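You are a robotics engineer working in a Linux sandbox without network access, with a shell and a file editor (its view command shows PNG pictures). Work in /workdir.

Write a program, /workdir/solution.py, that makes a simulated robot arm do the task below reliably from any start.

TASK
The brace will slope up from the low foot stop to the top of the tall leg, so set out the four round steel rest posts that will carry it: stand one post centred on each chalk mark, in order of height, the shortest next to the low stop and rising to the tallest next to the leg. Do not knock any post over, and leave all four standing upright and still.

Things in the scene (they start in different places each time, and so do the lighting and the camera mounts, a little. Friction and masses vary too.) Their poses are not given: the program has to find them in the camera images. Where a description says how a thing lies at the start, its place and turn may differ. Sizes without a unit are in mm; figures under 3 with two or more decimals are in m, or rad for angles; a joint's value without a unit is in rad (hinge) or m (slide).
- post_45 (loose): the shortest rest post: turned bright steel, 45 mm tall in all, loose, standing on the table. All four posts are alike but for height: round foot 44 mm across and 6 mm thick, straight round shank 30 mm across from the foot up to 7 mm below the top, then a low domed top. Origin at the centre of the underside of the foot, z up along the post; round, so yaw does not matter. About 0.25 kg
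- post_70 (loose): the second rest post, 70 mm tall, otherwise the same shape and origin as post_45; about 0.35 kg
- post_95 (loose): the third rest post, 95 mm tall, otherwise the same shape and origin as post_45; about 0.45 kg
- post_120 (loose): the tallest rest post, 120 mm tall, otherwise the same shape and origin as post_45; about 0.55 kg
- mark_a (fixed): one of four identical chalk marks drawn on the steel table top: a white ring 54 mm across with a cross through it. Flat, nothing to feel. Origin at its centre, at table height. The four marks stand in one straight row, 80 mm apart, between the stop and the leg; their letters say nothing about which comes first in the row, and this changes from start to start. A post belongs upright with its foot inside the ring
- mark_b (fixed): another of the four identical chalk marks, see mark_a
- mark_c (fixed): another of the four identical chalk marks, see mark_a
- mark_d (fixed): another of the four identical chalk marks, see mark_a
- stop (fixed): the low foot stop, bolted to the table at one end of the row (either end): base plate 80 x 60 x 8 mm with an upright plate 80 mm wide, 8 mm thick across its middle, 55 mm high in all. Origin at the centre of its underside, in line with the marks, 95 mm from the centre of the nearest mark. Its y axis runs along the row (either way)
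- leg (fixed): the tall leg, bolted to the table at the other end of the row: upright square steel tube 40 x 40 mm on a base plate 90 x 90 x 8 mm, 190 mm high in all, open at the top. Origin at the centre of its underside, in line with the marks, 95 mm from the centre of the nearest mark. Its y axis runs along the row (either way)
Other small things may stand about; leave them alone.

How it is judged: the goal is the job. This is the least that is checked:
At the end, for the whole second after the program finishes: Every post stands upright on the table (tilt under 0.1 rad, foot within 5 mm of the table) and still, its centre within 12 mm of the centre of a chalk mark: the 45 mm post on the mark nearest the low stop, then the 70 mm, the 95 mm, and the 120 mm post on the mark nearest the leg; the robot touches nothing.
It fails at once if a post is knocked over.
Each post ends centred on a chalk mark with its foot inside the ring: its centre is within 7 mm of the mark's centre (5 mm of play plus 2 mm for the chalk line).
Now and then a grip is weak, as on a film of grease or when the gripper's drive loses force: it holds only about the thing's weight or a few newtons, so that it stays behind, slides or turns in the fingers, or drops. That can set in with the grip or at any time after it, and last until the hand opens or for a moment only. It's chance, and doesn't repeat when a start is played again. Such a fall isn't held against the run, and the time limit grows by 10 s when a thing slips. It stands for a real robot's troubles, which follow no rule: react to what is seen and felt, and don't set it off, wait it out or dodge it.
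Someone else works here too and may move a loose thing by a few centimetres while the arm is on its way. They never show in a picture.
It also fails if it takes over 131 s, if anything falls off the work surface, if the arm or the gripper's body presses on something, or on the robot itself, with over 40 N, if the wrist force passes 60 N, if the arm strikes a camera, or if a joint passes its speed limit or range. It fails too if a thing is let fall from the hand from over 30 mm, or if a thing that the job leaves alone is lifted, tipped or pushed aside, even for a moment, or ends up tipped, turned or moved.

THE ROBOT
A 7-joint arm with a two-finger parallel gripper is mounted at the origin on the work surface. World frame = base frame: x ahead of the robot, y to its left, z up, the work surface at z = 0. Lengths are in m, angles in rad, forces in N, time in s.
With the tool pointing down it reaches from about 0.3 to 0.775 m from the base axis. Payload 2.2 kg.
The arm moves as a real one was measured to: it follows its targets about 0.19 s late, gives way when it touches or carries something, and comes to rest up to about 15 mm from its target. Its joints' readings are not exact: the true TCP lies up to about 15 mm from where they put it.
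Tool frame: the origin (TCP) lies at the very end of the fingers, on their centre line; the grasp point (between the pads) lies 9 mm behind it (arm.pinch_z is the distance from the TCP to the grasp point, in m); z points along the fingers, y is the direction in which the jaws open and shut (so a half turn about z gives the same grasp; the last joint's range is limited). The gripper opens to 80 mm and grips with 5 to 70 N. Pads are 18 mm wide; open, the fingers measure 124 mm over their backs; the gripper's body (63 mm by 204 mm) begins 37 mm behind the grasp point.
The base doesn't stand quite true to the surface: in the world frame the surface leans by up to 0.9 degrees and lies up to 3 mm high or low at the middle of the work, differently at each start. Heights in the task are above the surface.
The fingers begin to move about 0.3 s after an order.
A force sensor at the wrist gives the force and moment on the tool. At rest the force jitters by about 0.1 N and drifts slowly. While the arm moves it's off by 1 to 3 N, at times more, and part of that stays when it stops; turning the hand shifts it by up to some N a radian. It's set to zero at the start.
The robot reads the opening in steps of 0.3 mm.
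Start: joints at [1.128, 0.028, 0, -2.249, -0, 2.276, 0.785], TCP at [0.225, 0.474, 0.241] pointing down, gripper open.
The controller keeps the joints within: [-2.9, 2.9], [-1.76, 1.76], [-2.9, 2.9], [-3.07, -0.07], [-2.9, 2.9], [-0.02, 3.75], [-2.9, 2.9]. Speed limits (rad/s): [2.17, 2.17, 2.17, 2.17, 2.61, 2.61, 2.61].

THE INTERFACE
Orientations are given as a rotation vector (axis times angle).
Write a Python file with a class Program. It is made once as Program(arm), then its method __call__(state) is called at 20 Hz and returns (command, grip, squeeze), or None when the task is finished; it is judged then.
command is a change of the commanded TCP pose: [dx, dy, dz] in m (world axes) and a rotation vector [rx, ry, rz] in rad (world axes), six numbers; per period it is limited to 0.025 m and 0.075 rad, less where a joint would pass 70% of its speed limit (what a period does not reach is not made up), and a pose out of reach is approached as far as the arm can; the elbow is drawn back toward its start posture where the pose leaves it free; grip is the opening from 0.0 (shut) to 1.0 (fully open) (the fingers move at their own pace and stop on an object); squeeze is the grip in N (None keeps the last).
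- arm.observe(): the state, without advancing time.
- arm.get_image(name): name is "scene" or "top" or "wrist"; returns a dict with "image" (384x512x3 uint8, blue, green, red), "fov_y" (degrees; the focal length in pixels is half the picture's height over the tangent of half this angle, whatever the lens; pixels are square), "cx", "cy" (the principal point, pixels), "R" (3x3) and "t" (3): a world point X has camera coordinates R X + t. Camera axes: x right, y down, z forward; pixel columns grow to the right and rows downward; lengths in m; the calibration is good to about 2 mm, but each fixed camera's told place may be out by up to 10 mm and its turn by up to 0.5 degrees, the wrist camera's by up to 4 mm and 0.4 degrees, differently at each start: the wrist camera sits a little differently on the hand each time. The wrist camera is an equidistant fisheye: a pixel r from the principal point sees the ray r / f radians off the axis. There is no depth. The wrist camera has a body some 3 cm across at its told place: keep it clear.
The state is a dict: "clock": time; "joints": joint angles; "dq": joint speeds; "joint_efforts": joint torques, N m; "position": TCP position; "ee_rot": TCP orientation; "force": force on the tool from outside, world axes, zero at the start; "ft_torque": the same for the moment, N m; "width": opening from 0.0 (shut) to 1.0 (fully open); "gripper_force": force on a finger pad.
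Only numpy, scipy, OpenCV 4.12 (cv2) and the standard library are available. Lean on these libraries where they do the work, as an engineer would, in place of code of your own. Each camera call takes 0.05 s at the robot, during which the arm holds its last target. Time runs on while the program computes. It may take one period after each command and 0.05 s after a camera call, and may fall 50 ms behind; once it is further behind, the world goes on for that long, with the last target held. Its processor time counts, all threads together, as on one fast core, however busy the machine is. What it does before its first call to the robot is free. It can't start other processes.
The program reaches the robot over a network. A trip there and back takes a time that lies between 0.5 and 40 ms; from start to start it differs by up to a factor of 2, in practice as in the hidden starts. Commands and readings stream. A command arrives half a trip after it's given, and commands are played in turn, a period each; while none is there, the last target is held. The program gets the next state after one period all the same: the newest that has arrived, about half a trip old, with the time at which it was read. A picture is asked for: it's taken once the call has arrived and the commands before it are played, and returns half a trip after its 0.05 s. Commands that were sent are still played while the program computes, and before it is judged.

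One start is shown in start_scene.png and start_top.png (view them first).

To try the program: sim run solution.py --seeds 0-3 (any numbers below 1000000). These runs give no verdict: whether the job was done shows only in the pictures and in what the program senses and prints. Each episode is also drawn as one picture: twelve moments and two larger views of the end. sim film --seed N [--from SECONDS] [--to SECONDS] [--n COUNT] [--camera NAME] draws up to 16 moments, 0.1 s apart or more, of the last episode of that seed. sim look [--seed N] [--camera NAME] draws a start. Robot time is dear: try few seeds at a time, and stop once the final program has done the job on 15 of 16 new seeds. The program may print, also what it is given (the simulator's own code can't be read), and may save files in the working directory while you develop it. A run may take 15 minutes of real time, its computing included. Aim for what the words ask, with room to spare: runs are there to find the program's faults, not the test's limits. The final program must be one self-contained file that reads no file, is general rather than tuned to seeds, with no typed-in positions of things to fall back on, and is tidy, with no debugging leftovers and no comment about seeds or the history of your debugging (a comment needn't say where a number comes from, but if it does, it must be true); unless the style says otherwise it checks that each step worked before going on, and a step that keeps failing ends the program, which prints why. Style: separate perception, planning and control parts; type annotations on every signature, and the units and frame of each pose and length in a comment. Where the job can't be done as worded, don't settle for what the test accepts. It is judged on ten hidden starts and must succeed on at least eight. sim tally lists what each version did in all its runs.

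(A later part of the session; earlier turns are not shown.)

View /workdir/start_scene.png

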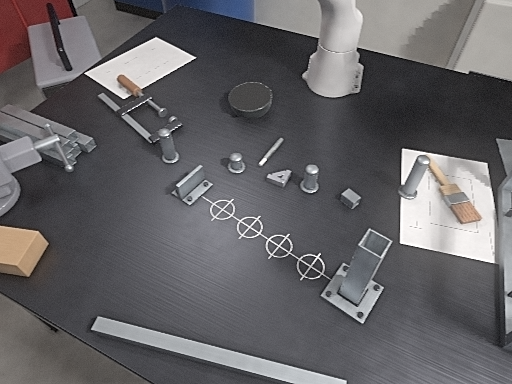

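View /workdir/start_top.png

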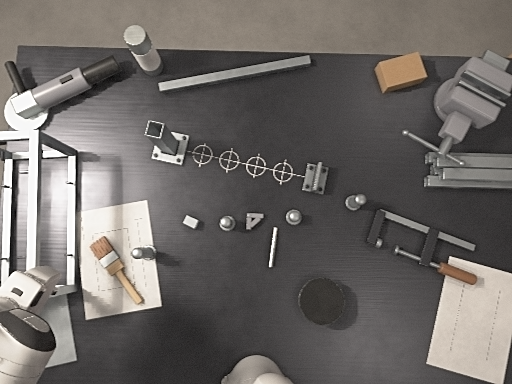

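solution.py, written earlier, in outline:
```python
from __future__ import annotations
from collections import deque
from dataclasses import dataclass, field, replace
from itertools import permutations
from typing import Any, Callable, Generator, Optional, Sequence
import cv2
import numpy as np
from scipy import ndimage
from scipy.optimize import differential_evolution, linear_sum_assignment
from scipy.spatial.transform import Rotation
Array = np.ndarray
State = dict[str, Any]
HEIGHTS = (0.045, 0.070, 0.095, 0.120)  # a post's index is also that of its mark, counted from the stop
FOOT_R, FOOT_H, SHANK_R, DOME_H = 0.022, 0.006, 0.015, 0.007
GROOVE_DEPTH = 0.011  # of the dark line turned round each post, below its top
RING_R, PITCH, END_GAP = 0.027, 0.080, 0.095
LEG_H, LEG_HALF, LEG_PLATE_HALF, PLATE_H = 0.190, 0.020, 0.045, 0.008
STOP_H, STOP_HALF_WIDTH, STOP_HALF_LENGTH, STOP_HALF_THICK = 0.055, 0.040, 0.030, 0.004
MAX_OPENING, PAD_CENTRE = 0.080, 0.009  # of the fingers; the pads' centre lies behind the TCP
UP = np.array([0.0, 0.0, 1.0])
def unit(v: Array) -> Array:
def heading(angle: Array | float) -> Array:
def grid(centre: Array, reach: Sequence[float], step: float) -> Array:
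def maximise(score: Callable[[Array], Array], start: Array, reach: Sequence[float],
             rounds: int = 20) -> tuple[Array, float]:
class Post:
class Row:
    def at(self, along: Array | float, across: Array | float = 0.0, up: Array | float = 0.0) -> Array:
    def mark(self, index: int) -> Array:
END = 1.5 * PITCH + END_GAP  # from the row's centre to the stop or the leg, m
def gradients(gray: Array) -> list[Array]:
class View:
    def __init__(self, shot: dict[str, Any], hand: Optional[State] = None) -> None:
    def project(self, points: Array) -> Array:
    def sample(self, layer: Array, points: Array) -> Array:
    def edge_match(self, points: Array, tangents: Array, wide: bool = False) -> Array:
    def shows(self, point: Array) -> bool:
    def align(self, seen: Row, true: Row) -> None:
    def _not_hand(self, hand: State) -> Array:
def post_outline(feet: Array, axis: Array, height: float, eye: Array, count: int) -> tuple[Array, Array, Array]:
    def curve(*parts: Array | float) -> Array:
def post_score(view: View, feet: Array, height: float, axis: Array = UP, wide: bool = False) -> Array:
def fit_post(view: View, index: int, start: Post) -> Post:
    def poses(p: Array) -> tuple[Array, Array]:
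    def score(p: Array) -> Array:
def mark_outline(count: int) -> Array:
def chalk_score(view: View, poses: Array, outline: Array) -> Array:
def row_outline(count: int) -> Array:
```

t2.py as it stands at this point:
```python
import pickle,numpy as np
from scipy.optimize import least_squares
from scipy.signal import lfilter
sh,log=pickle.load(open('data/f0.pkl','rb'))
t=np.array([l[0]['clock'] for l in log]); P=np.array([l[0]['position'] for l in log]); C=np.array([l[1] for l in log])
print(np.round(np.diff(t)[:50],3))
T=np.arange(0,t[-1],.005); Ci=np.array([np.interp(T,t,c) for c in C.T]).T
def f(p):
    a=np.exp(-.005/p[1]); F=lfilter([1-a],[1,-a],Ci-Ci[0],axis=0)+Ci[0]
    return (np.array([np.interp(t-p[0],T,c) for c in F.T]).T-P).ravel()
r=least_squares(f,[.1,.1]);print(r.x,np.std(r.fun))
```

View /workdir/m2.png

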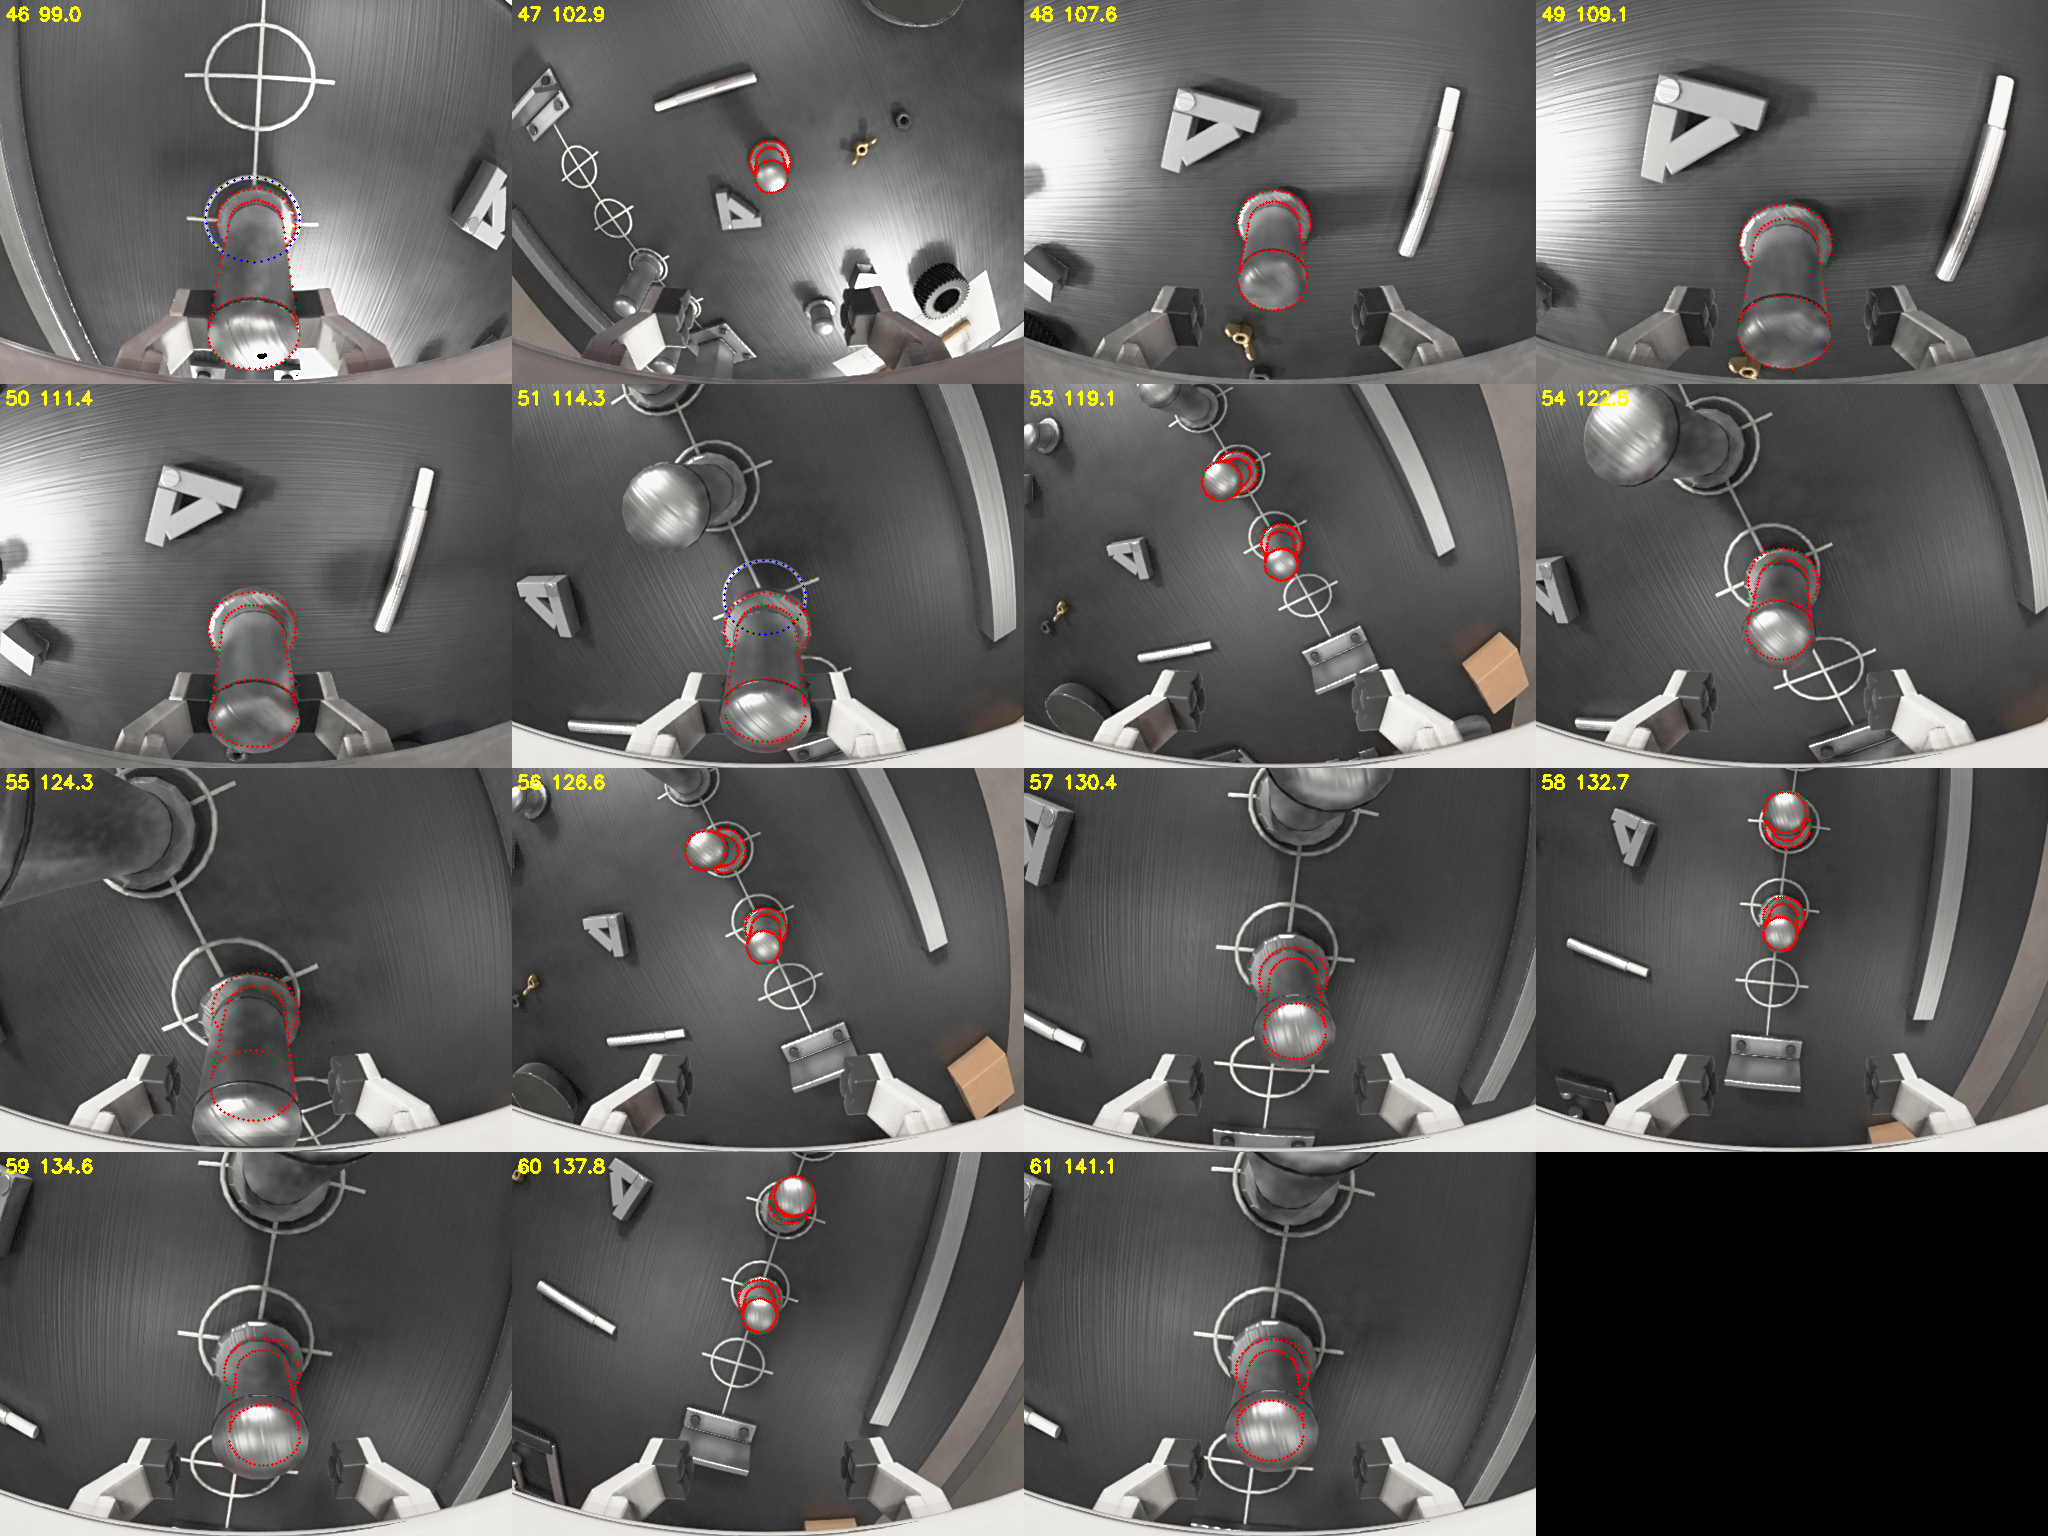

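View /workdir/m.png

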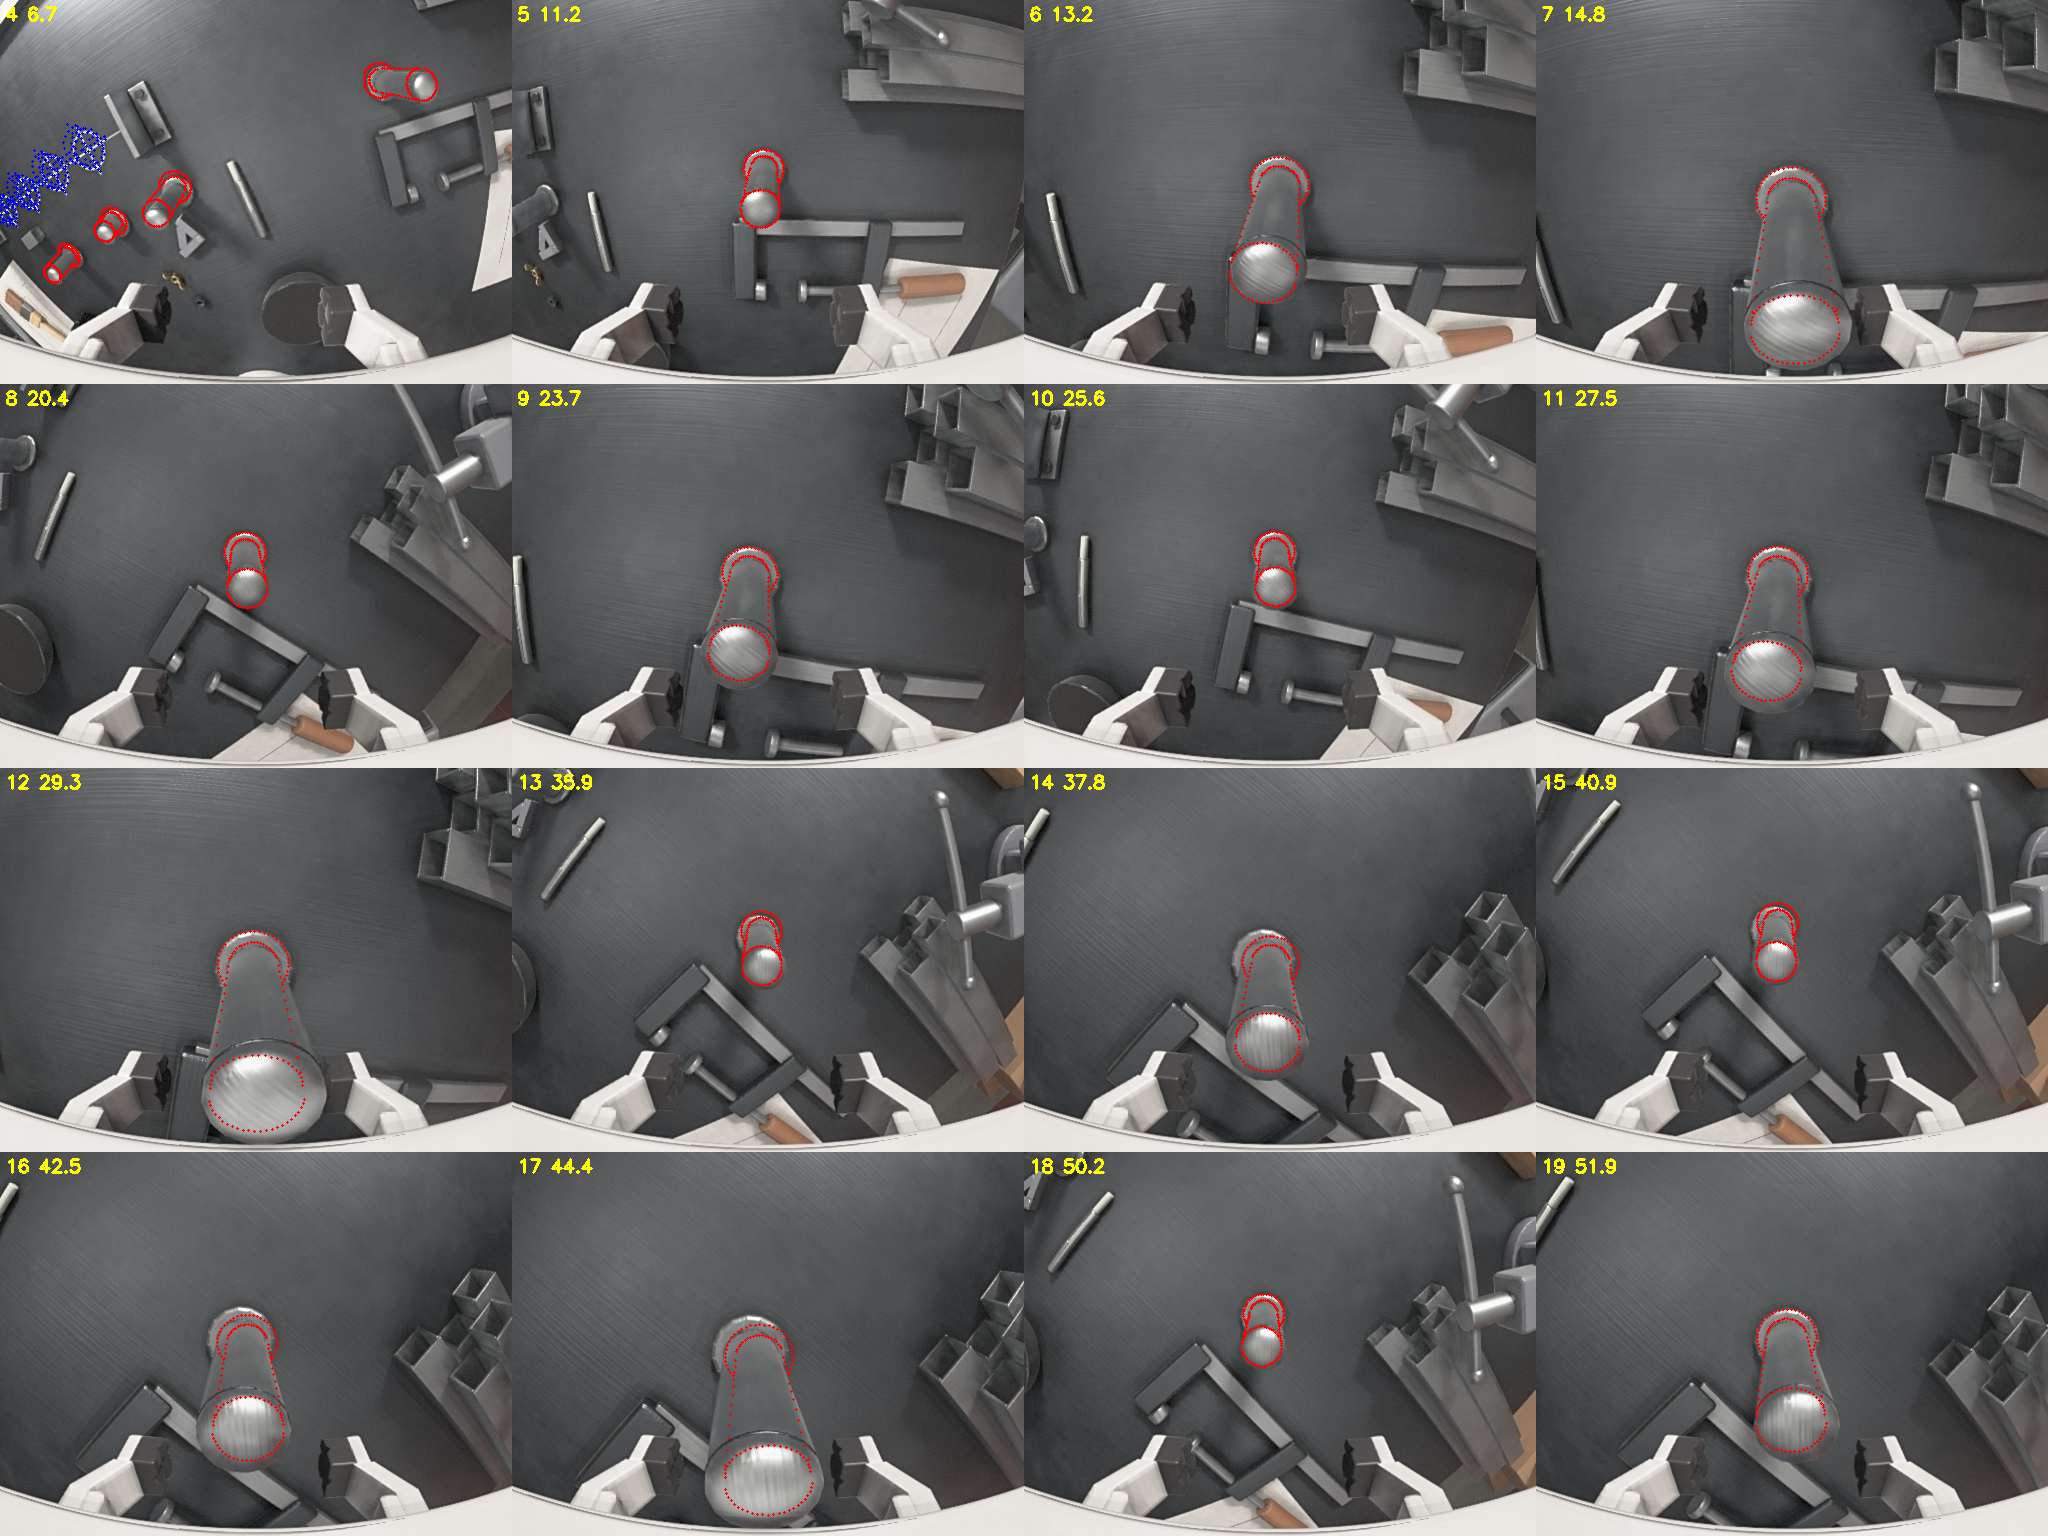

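```bash
cd /workdir; cp data/run0.pkl data/old0.pkl; cp data/run1.pkl data/old1.pkl; cat > t6.py <<'E'
import pickle
from solution import *
np.set_printoptions(precision=4,suppress=True,linewidth=170)
DH=[(0,.333,0),(0,0,-np.pi/2),(0,.316,np.pi/2),(.0825,0,np.pi/2),(-.0825,.384,-np.pi/2),(0,0,np.pi/2),(.088,0,np.pi/2)]
def jac(q,tcp):
    R=np.eye(3);p=np.zeros(3);J=[]
    for (a,d,al),t in zip(DH,q):
        p=p+R[:,0]*a; R=R@Rotation.from_euler('XZ',[al,t]).as_matrix(); p=p+R[:,2]*d
        J.append(np.r_[np.cross(R[:,2],tcp-p),R[:,2]])
    return np.array(J).T,R.T@(tcp-p)
A=[];B=[];V=[]
for k in (0,1):
    L=pickle.load(open(f'data/old{k}.pkl','rb'))['log']
    t=np.array([l[0]['clock'] for l in L]); cp=np.array([l[1][:3]+l[2][:3] for l in L]); 
    cr=[Rotation.from_rotvec(l[2][3:])*tool_rotation(l[1]) for l in L]
    s=np.zeros(7); q0=L[0][0]['joints']
    for n,(st,*_) in enumerate(L):
        q=st['joints']; s=np.clip(s+(q-q0)/.002,-1,1); q0=q
        J,o=jac(q,st['position'])
        if n==500: print(o)
        if n<10 or np.abs(st['dq']).max()>.25 or st['gripper_force']>1 or t[n]-t[n-7]>.36: continue
        m=n-5
        e=np.r_[cp[m]-st['position'],(cr[m]*Rotation.from_rotvec(st['ee_rot']).inv()).as_rotvec()]
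        W=np.array([1,1,1,.3,.3,.3])
        A.append(np.c_[J*s,J,J*st['dq']]*W[:,None]);B.append(e*W); V.append(np.r_[t[n],np.linalg.lstsq(J[:,[0,1,3,4,5,6]],e,rcond=None)[0],st['dq'][[0,1,3,4,5,6]],s[[0,1,3,4,5,6]],k])
A=np.vstack(A);B=np.concatenate(B)
x=np.linalg.lstsq(A,B,rcond=None)[0]; print(x.reshape(3,7)); print(B.reshape(-1,6).std(0),(B-A@x).reshape(-1,6).std(0))
V=np.array(V)
img=np.full((900,1500,3),255,np.uint8)
for j in range(6):
    ox,oy=(j%3)*500+250,(j//3)*450+225
    cv2.line(img,(ox-240,oy),(ox+240,oy),(0,0,0));cv2.line(img,(ox,oy-200),(ox,oy+200),(0,0,0))
    for v in V: cv2.circle(img,(int(ox+v[7+j]*900),int(oy-v[1+j]*7000)),1,(0,0,255) if v[13+j]>0 else (255,0,0),-1)
cv2.imwrite('m2.png',img)
E
python3 t6.py
cat > t7.py <<'E'
import pickle, solution as S
from solution import *
np.set_printoptions(precision=1,suppress=True,linewidth=170)
RR=[pickle.load(open(f'data/old{k}.pkl','rb')) for k in (0,1)]
sel=[(0,5,10),(0,6,10),(0,7,10),(0,15,5),(0,16,5),(0,27,10),(0,48,7),(0,49,7),(0,53,9),(0,54,9),(0,55,9),(0,57,9),(0,59,9),(1,5,5),(1,6,5),(1,7,5),(1,9,5),(1,14,5),(1,19,5),(1,20,5)]
def feat(v,mode):
    sm=cv2.GaussianBlur(v.gray,(0,0),.8)
    line=max(3,int(v.focal*.0045/v.origin[2])|1)
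    w=cv2.morphologyEx(sm,cv2.MORPH_OPEN,cv2.getStructuringElement(cv2.MORPH_ELLIPSE,(line,line)))
    gx,gy=gradients(w); m=np.hypot(gx,gy)+1e-6
    sg,k,m0,bl=mode
    c=np.hypot(*gradients(cv2.GaussianBlur(w,(0,0),sg)))
    sh=np.maximum(m-k*c,0)
    full=np.maximum(np.hypot(*gradients(sm)),m)
    wt=v.free*sh/(cv2.dilate(full,np.ones((3,3),np.uint8))+m0)/m**2
    v.edges=cv2.GaussianBlur(np.dstack([(gy*gy-gx*gx)*wt,-2*gx*gy*wt]),(0,0),bl)
for mode in (None,(2.,1.,2.,.8),(2.,1.2,1.5,.8),(3.,1.3,1.5,.8)):
  print(mode)
  for k,n,z0 in sel:
    e=[e for e in RR[k]['ev'] if e[1]==n][0]; _,im,st=RR[k]['shots'][n]; v=View(im,st); i=e[2]
    if mode: feat(v,mode)
    sc=[];zs=np.arange(-18,25,3)
    for z in zs:
        d=e[3]-v.origin; p=v.origin+d*(z/1000-v.origin[2])/d[2]
        def f(q):
            ax=unit(np.c_[q[:,2:],np.ones(len(q))]); return post_score(v,p+np.c_[q[:,:2],np.zeros(len(q))],HEIGHTS[i],ax)
        sc.append(maximise(f,np.array([0,0,-.02,0.]),(.006,.006,.05,.05),20)[1])
    print(k,n,i,'best z',zs[np.argmax(sc)],'exp',z0,(np.array(sc)*100).round().astype(int))
E
OMP_NUM_THREADS=1 python3 t7.py
```

View /workdir/m2.png

```text
[-0.      0.      0.2192]
[ 0.     -0.      0.2192]
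[[ 0.0009  0.0056  0.001  -0.0019  0.0056  0.0138  0.0073]
 [ 0.0064  0.0067 -0.0057  0.0054  0.0054 -0.0027 -0.0007]
 [-0.0068 -0.0038  0.0012  0.1001  0.228   0.0402  0.0705]]
[0.0038 0.0027 0.0074 0.0042 0.0043 0.0033] [0.0035 0.0022 0.0064 0.0028 0.0028 0.0023]
None
0 5 3 best z -6 exp 10 [29 29 29 30 30 30 30 29 29 28 28 27 25 22 21]
0 6 3 best z 9 exp 10 [22 23 23 23 22 27 28 29 32 33 30 23 21 20 19]
0 7 3 best z 12 exp 10 [16 17 17 18 18 19 22 27 30 30 30 25 21 19 20]
0 15 2 best z 6 exp 5 [20 22 19 23 26 29 33 36 36 31 27 24 22 22 19]
0 16 2 best z 3 exp 5 [14 15 18 20 20 21 26 30 29 22 21 18 16 15 14]
0 27 2 best z 9 exp 10 [17 17 20 21 20 24 27 29 32 32 27 22 18 18 18]
0 48 1 best z 6 exp 7 [19 20 23 23 24 24 24 27 31 30 25 22 21 19 18]
0 49 1 best z 6 exp 7 [12 13 14 12 15 18 18 20 25 23 19 19 16 15 14]
0 53 1 best z -12 exp 9 [27 27 27 27 27 26 26 25 24 23 21 20 19 19 18]
0 54 1 best z -18 exp 9 [27 24 24 23 23 22 21 20 23 18 21 19 18 17 16]
0 55 1 best z 6 exp 9 [11  9  8  8  9  9 13 14 15 15 14 13 11 10  9]
0 57 1 best z -18 exp 9 [23 20 19 21 22 22 22 21 19 19 18 17 15 14 13]
0 59 1 best z -15 exp 9 [23 23 22 21 19 21 22 20 19 20 17 16 15 14 13]
1 5 3 best z -18 exp 5 [32 32 32 32 31 30 29 27 26 24 23 22 23 22 22]
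1 6 3 best z -6 exp 5 [29 31 31 31 32 31 28 26 23 22 22 21 20 20 19]
1 7 3 best z 6 exp 5 [20 22 25 26 27 28 29 28 30 25 24 21 21 20 17]
1 9 3 best z -18 exp 5 [30 30 30 28 29 29 27 27 23 22 21 20 21 20 20]
1 14 3 best z -6 exp 5 [24 23 25 27 27 26 25 26 24 23 21 19 19 18 18]
1 19 3 best z -12 exp 5 [27 27 28 28 27 28 27 26 27 20 22 22 21 20 20]
1 20 3 best z -3 exp 5 [23 23 24 25 25 26 25 25 25 24 22 19 17 16 16]
(2.0, 1.0, 2.0, 0.8)
0 5 3 best z 9 exp 10 [14 14 15 15 15 16 16 17 17 18 17 17 16 14 13]
0 6 3 best z 9 exp 10 [10 10 11 11 14 15 16 18 19 20 19 15 14 12 12]
0 7 3 best z 12 exp 10 [ 9 10 10 10 11 11 14 15 17 18 19 15 13 12 11]
0 15 2 best z 3 exp 5 [11 13 14 16 17 19 21 24 23 20 18 16 14 14 14]
0 16 2 best z 3 exp 5 [ 7  8  9 11 11 14 16 19 18 15 13 11  8  8  8]
0 27 2 best z 6 exp 10 [11 11 10 11 13 16 17 18 21 21 18 15 13 12 11]
0 48 1 best z 6 exp 7 [12 12 12 13 13 13 14 16 20 20 15 14 13 11 10]
0 49 1 best z 6 exp 7 [ 9 10 10 10 10 11 12 13 17 16 13 11  9  7  8]
0 53 1 best z -3 exp 9 [14 14 15 15 16 16 15 15 15 14 13 12 11 11 10]
0 54 1 best z 6 exp 9 [10  9  9  9 10 11 11 12 13 12 11 10  9  9  8]
0 55 1 best z 6 exp 9 [ 4  4  4  7  7  7  9 10 10 10  9  6  6  5  4]
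0 57 1 best z 9 exp 9 [ 8  8  8  8  9 10 11 11 12 12 11 10  9  8  7]
0 59 1 best z 9 exp 9 [ 8  8  7  8  9  9 11 11 12 14 11  9  8  7  7]
1 5 3 best z -9 exp 5 [16 16 17 17 16 16 15 15 15 14 14 13 13 13 13]
1 6 3 best z 6 exp 5 [12 13 13 13 13 14 14 15 16 14 13 12 11 10  9]
1 7 3 best z 6 exp 5 [11 10 13 13 14 14 15 16 18 14 12 10 10  9  9]
1 9 3 best z 3 exp 5 [12 13 13 13 14 14 14 16 16 13 12 11 10 10 10]
1 14 3 best z 3 exp 5 [ 8 11 11 13 14 15 16 17 17 15 13 13 13 11 10]
1 19 3 best z 6 exp 5 [13 13 14 14 15 15 16 17 18 14 13 13 12 11 10]
1 20 3 best z 6 exp 5 [11 10 12 12 13 14 15 16 17 14 12 10  9  9  9]
(2.0, 1.2, 1.5, 0.8)
0 5 3 best z 9 exp 10 [11 12 12 12 13 13 14 14 15 15 15 14 13 12 11]
0 6 3 best z 9 exp 10 [ 9  9  9 10 12 13 13 15 16 17 16 13 12 11 11]
0 7 3 best z 12 exp 10 [ 8  8  9  9 10 10 12 13 14 15 15 13 11 10  9]
0 15 2 best z 3 exp 5 [10 12 13 14 15 16 18 20 19 17 16 14 12 12 12]
0 16 2 best z 3 exp 5 [ 6  6  9  8 10 12 14 16 15 13 11  9  8  7  6]
0 27 2 best z 6 exp 10 [ 9  9  9 10 11 13 14 15 18 18 15 14 12 11 10]
0 48 1 best z 6 exp 7 [10 10 10 11 11 11 12 14 17 16 13 12 11 10  9]
0 49 1 best z 6 exp 7 [ 8  9  9  9  9 10 10 11 14 13 11 10  8  6  7]
0 53 1 best z -3 exp 9 [11 12 12 12 13 13 13 13 12 12 11 10 10 10  9]
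0 54 1 best z 6 exp 9 [ 7  7  6  7  8  9  9 10 11 10 10  9  8  8  7]
0 55 1 best z 6 exp 9 [3 3 3 6 6 6 7 8 9 8 7 6 5 4 4]
0 57 1 best z 9 exp 9 [ 6  6  6  6  7  8  9  9 10 10 10  9  8  7  6]
0 59 1 best z 6 exp 9 [ 7  7  6  6  7  7  8  9 11 10  8  9  7  6  6]
1 5 3 best z -9 exp 5 [12 12 13 13 12 12 10 12 12 12 11 10 10 10 10]
1 6 3 best z 6 exp 5 [10 10 10 10 10 11 11 12 13 12 11 10  9  9  8]
1 7 3 best z 6 exp 5 [ 9  9 10 10 11 11 12 13 15 12 10  8  8  8  8]
1 9 3 best z 6 exp 5 [ 9 10 10 10 10 11 11 13 13 11 10  9  8  8  8]
1 14 3 best z 3 exp 5 [ 7  8 10 10 11 12 14 15 14 13 12 11 11  9  7]
1 19 3 best z 6 exp 5 [10 11 11 11 12 13 13 15 15 12 10 10 10  9  9]
1 20 3 best z 6 exp 5 [ 8  8  9 10 11 11 12 11 15 12 10  9  8  8  7]
(3.0, 1.3, 1.5, 0.8)
0 5 3 best z 9 exp 10 [15 15 16 16 17 17 18 18 19 19 19 18 17 15 14]
0 6 3 best z 9 exp 10 [12 12 13 13 16 17 18 19 21 23 22 17 15 14 13]
0 7 3 best z 12 exp 10 [10 11  8  9 12 13 15 17 18 20 21 17 14 13  9]
0 15 2 best z 3 exp 5 [13 15 16 18 20 21 23 26 26 22 20 18 16 16 15]
0 16 2 best z 3 exp 5 [ 8  9 11 12 12 16 19 21 20 16 14 13 11  9  8]
0 27 2 best z 6 exp 10 [12 12 12 13 13 18 20 21 24 24 20 17 15 13 12]
0 48 1 best z 6 exp 7 [13 14 13 14 14 15 16 18 23 22 17 15 14 12 11]
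0 49 1 best z 6 exp 7 [10 12 11 12 11 13 13 14 19 17 14 12 10  8  9]
0 53 1 best z -3 exp 9 [15 16 17 17 17 17 17 17 17 16 15 14 13 12 12]
0 54 1 best z 6 exp 9 [ 9  9  8  9 10 11 12 13 14 13 12 11 10  9  8]
0 55 1 best z 6 exp 9 [ 4  5  4  7  7  7 10 10 11 11  9  7  7  6  5]
0 57 1 best z 9 exp 9 [ 8  8  8  8  9 10 11 12 13 13 12 10  9  8  8]
0 59 1 best z 9 exp 9 [ 7  8  8  8  9  9 11 12 13 13 12  9  9  8  7]
1 5 3 best z -9 exp 5 [17 18 18 18 18 17 17 17 17 16 15 14 14 14 14]
1 6 3 best z 6 exp 5 [13 13 14 14 14 15 15 16 17 16 14 13 12 11 10]
1 7 3 best z 6 exp 5 [12 11 14 15 15 15 16 17 20 16 13 11 11 10 10]
1 9 3 best z 6 exp 5 [13 14 14 14 15 14 15 17 18 14 12 12 11 11 12]
1 14 3 best z 3 exp 5 [11 12 13 14 15 17 18 19 19 16 14 14 13 12 11]
1 19 3 best z 6 exp 5 [14 15 15 16 16 17 18 19 20 16 14 14 12 11 11]
1 20 3 best z 6 exp 5 [12 12 13 14 15 15 17 18 19 16 13 12 11 10 10]
```

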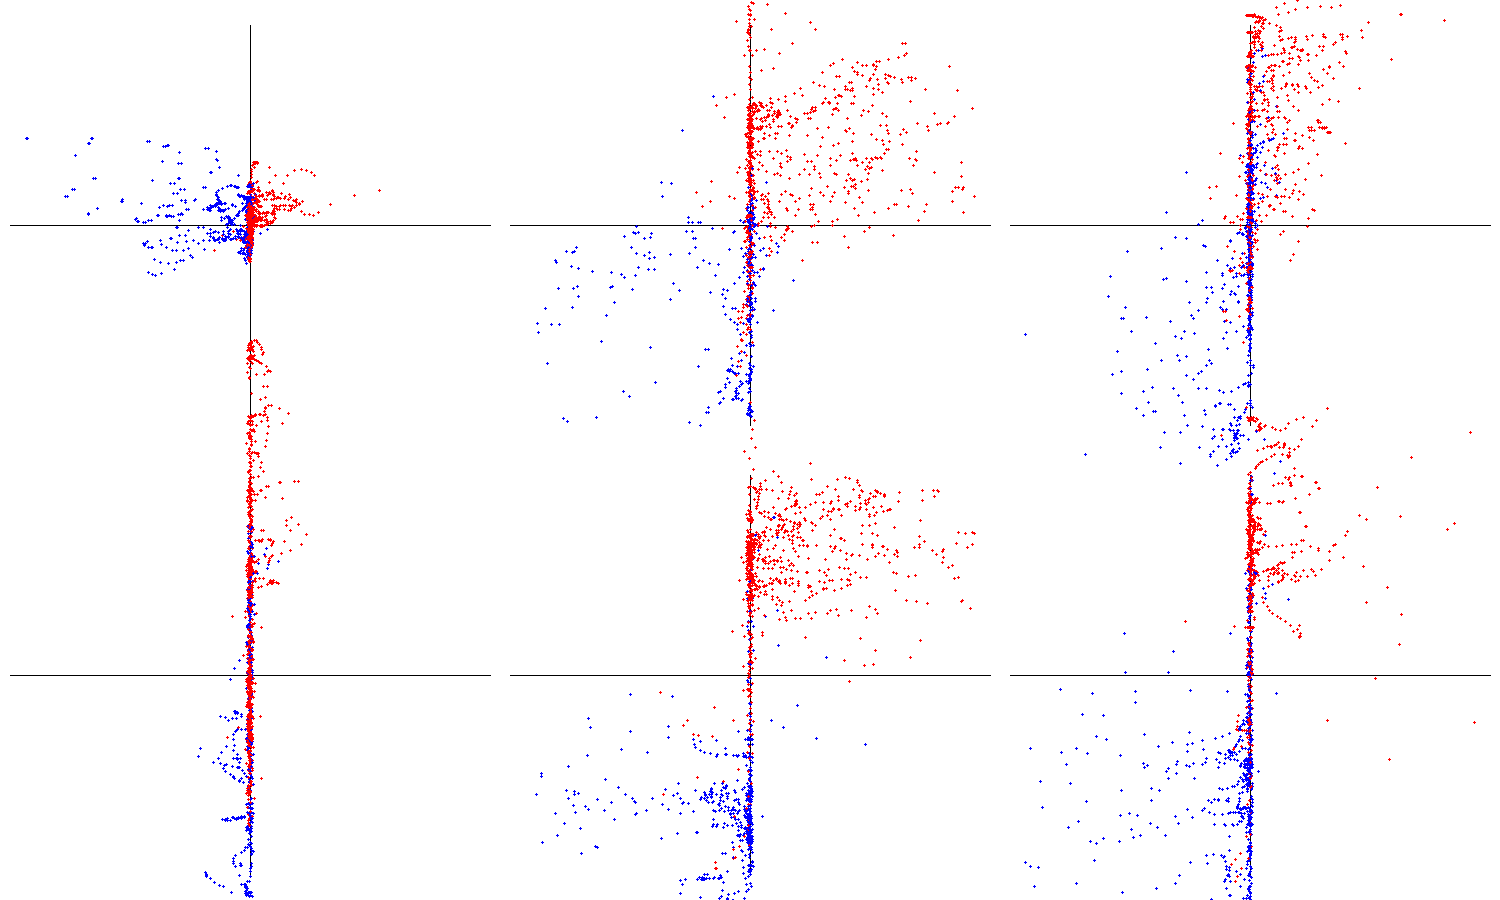

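```bash
cd /workdir; cat > t6b.py <<'E'
exec(open('t6.py').read().split("A=[]")[0])
from scipy.spatial.transform import Slerp
def load(k):
    if k=='c':
        L=pickle.load(open('data/f0.pkl','rb'))[1]
        return [l[0] for l in L[:-1]],np.array([l[1] for l in L[1:]]),[Rotation.from_rotvec(l[2]) for l in L[1:]]
    L=pickle.load(open(f'data/old{k}.pkl','rb'))['log']
    return [l[0] for l in L],np.array([l[1][:3]+l[2][:3] for l in L]),[Rotation.from_rotvec(l[2][3:])*tool_rotation(l[1]) for l in L]
for k in ('c',0,1):
    S_,cp,cr=load(k); t=np.array([s['clock'] for s in S_])
    # replay the IK with null-space pull ignored: joint command via pinv around measured q
    rows=[]
    for n in range(10,len(S_)):
        st=S_[n]
        if t[n]-t[n-8]>.41 or st['gripper_force']>1 or abs(st['force'][2])>2.2: continue
        J,_=jac(st['joints'],st['position'])
        E=[]
        for m in (n-5,):
            e=np.r_[cp[m]-st['position'],(cr[m]*Rotation.from_rotvec(st['ee_rot']).inv()).as_rotvec()]
            E=np.linalg.pinv(J)@e
        acc=(S_[min(n+1,len(S_)-1)]['dq']-S_[n-1]['dq'])/.1
        rows.append(np.r_[E,st['dq'],acc])
    rows=np.array(rows); print(k)
    for j in range(7):
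        m=(abs(rows[:,7+j])>.015)&(abs(rows[:,7+j])<.5)
        A=np.c_[np.sign(rows[m,7+j]),np.ones(m.sum()),rows[m,7+j],rows[m,14+j]]
        x=np.linalg.lstsq(A,rows[m,j],rcond=None)[0]
        print(j+1,m.sum(),x,round(np.std(rows[m,j]-A@x),4))
E
python3 t6b.py
```

```text
c
1 236 [ 0.0007  0.0008 -0.004  -0.0017] 0.0016
2 142 [ 0.0148 -0.0042  0.0525  0.0017] 0.0076
3 211 [ 0.0002  0.0009 -0.0205  0.0037] 0.004
4 168 [ 0.0106 -0.0074  0.0623 -0.0118] 0.0074
5 62 [ 0.0176  0.002  -0.0446 -0.0048] 0.0011
6 86 [ 0.0275 -0.002  -0.017  -0.001 ] 0.0034
7 174 [ 0.016   0.0049 -0.0016 -0.0078] 0.0077
0
1 457 [ 0.0047  0.0011 -0.022  -0.0012] 0.0063
2 604 [ 0.0119 -0.0039  0.0214  0.0002] 0.0108
3 440 [ 0.0042  0.0017 -0.0289  0.003 ] 0.0064
4 501 [ 0.0071 -0.0025  0.0689 -0.0062] 0.0154
5 230 [ 0.0141  0.0019  0.0557 -0.0072] 0.005
6 610 [ 0.0228 -0.0006 -0.0164 -0.0004] 0.008
7 320 [ 0.0171  0.0023 -0.0048 -0.006 ] 0.0073
1
1 216 [ 0.0092  0.0008 -0.0297  0.0002] 0.0054
2 336 [ 0.0107 -0.0043  0.0279  0.0007] 0.0098
3 229 [ 0.0061  0.0016 -0.0397  0.0026] 0.0055
4 289 [ 0.0055 -0.003   0.0649 -0.0038] 0.0146
5 114 [ 0.0133  0.0053  0.0458 -0.0071] 0.0051
6 328 [ 0.0192 -0.0024 -0.0036 -0.0013] 0.0056
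7 219 [ 0.0178  0.0011 -0.0034 -0.0067] 0.0064
```

```bash
cd /workdir; cat > t6c.py <<'E'
exec(open('t6b.py').read().split("for k in ('c'")[0])
from scipy.optimize import least_squares
JJ=[];EE=[];DQ=[];F=[];AC=[];TQ=[]
for k in ('c',0,1):
    S_,cp,cr=load(k); t=np.array([s['clock'] for s in S_])
    for n in range(10,len(S_)-1):
        st=S_[n]
        if t[n]-t[n-8]>.41 or st['gripper_force']>1 or abs(st['force'][2])>2.2: continue
        dq=st['dq']
        if np.abs(dq[[1,3,5]]).min()<.012 or np.abs(dq).max()>.6: continue
        J,_=jac(st['joints'],st['position']); m=n-5
        EE.append(np.r_[cp[m]-st['position'],(cr[m]*Rotation.from_rotvec(st['ee_rot']).inv()).as_rotvec()]);JJ.append(J);DQ.append(dq);AC.append((S_[n+1]['dq']-S_[n-1]['dq'])/.1); TQ.append(st['joint_efforts'])
J,E,DQ,AC=map(np.array,(JJ,EE,DQ,AC)); print(len(E))
Kq=np.diag([40,30,50,25,35,25,10.]); W=np.array([1,1,1,.3,.3,.3])
def f(p):
    K=np.einsum('nij,i,nik->njk',J,np.repeat(p[:2],3),J)+Kq*p[2]
    tau=p[3:10]*np.tanh(DQ/.008)+p[10:17]*DQ+p[17:24]*AC+p[24:31]
    return ((np.einsum('nij,nj->ni',J,np.linalg.solve(K,tau[...,None])[...,0]+p[31]*DQ)-E)*W).ravel()
def g(p): return np.r_[f(p),(p[0]-400)*1e-2,p[10:31]*2e-3]
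r=least_squares(g,np.r_[400,15,1,np.ones(7)*.5,np.zeros(22)],loss='soft_l1',f_scale=.001,x_scale='jac')
print(r.x[:3],r.x[3:31].reshape(4,7),r.x[31]);print((E*W).std(0),f(r.x).reshape(-1,6).std(0))
E
python3 t6c.py
```

```text
478
[399.9991  12.5677   1.4101] [[ 0.9028  0.9325  1.0538  0.8323  1.1209  1.0227  0.3942]
 [ 0.3903  7.2421  0.8765  5.562   0.6043  0.0324  0.7995]
 [ 0.7217  0.4553  1.156  -0.0083 -0.1848 -0.1914 -0.0921]
 [-0.0722 -0.3969  0.4068 -0.1543  0.0265 -0.1824  0.0916]] -0.027232272163740048
[0.0046 0.0027 0.0048 0.0034 0.0037 0.0031] [0.0015 0.0015 0.0025 0.0022 0.0014 0.0022]
```

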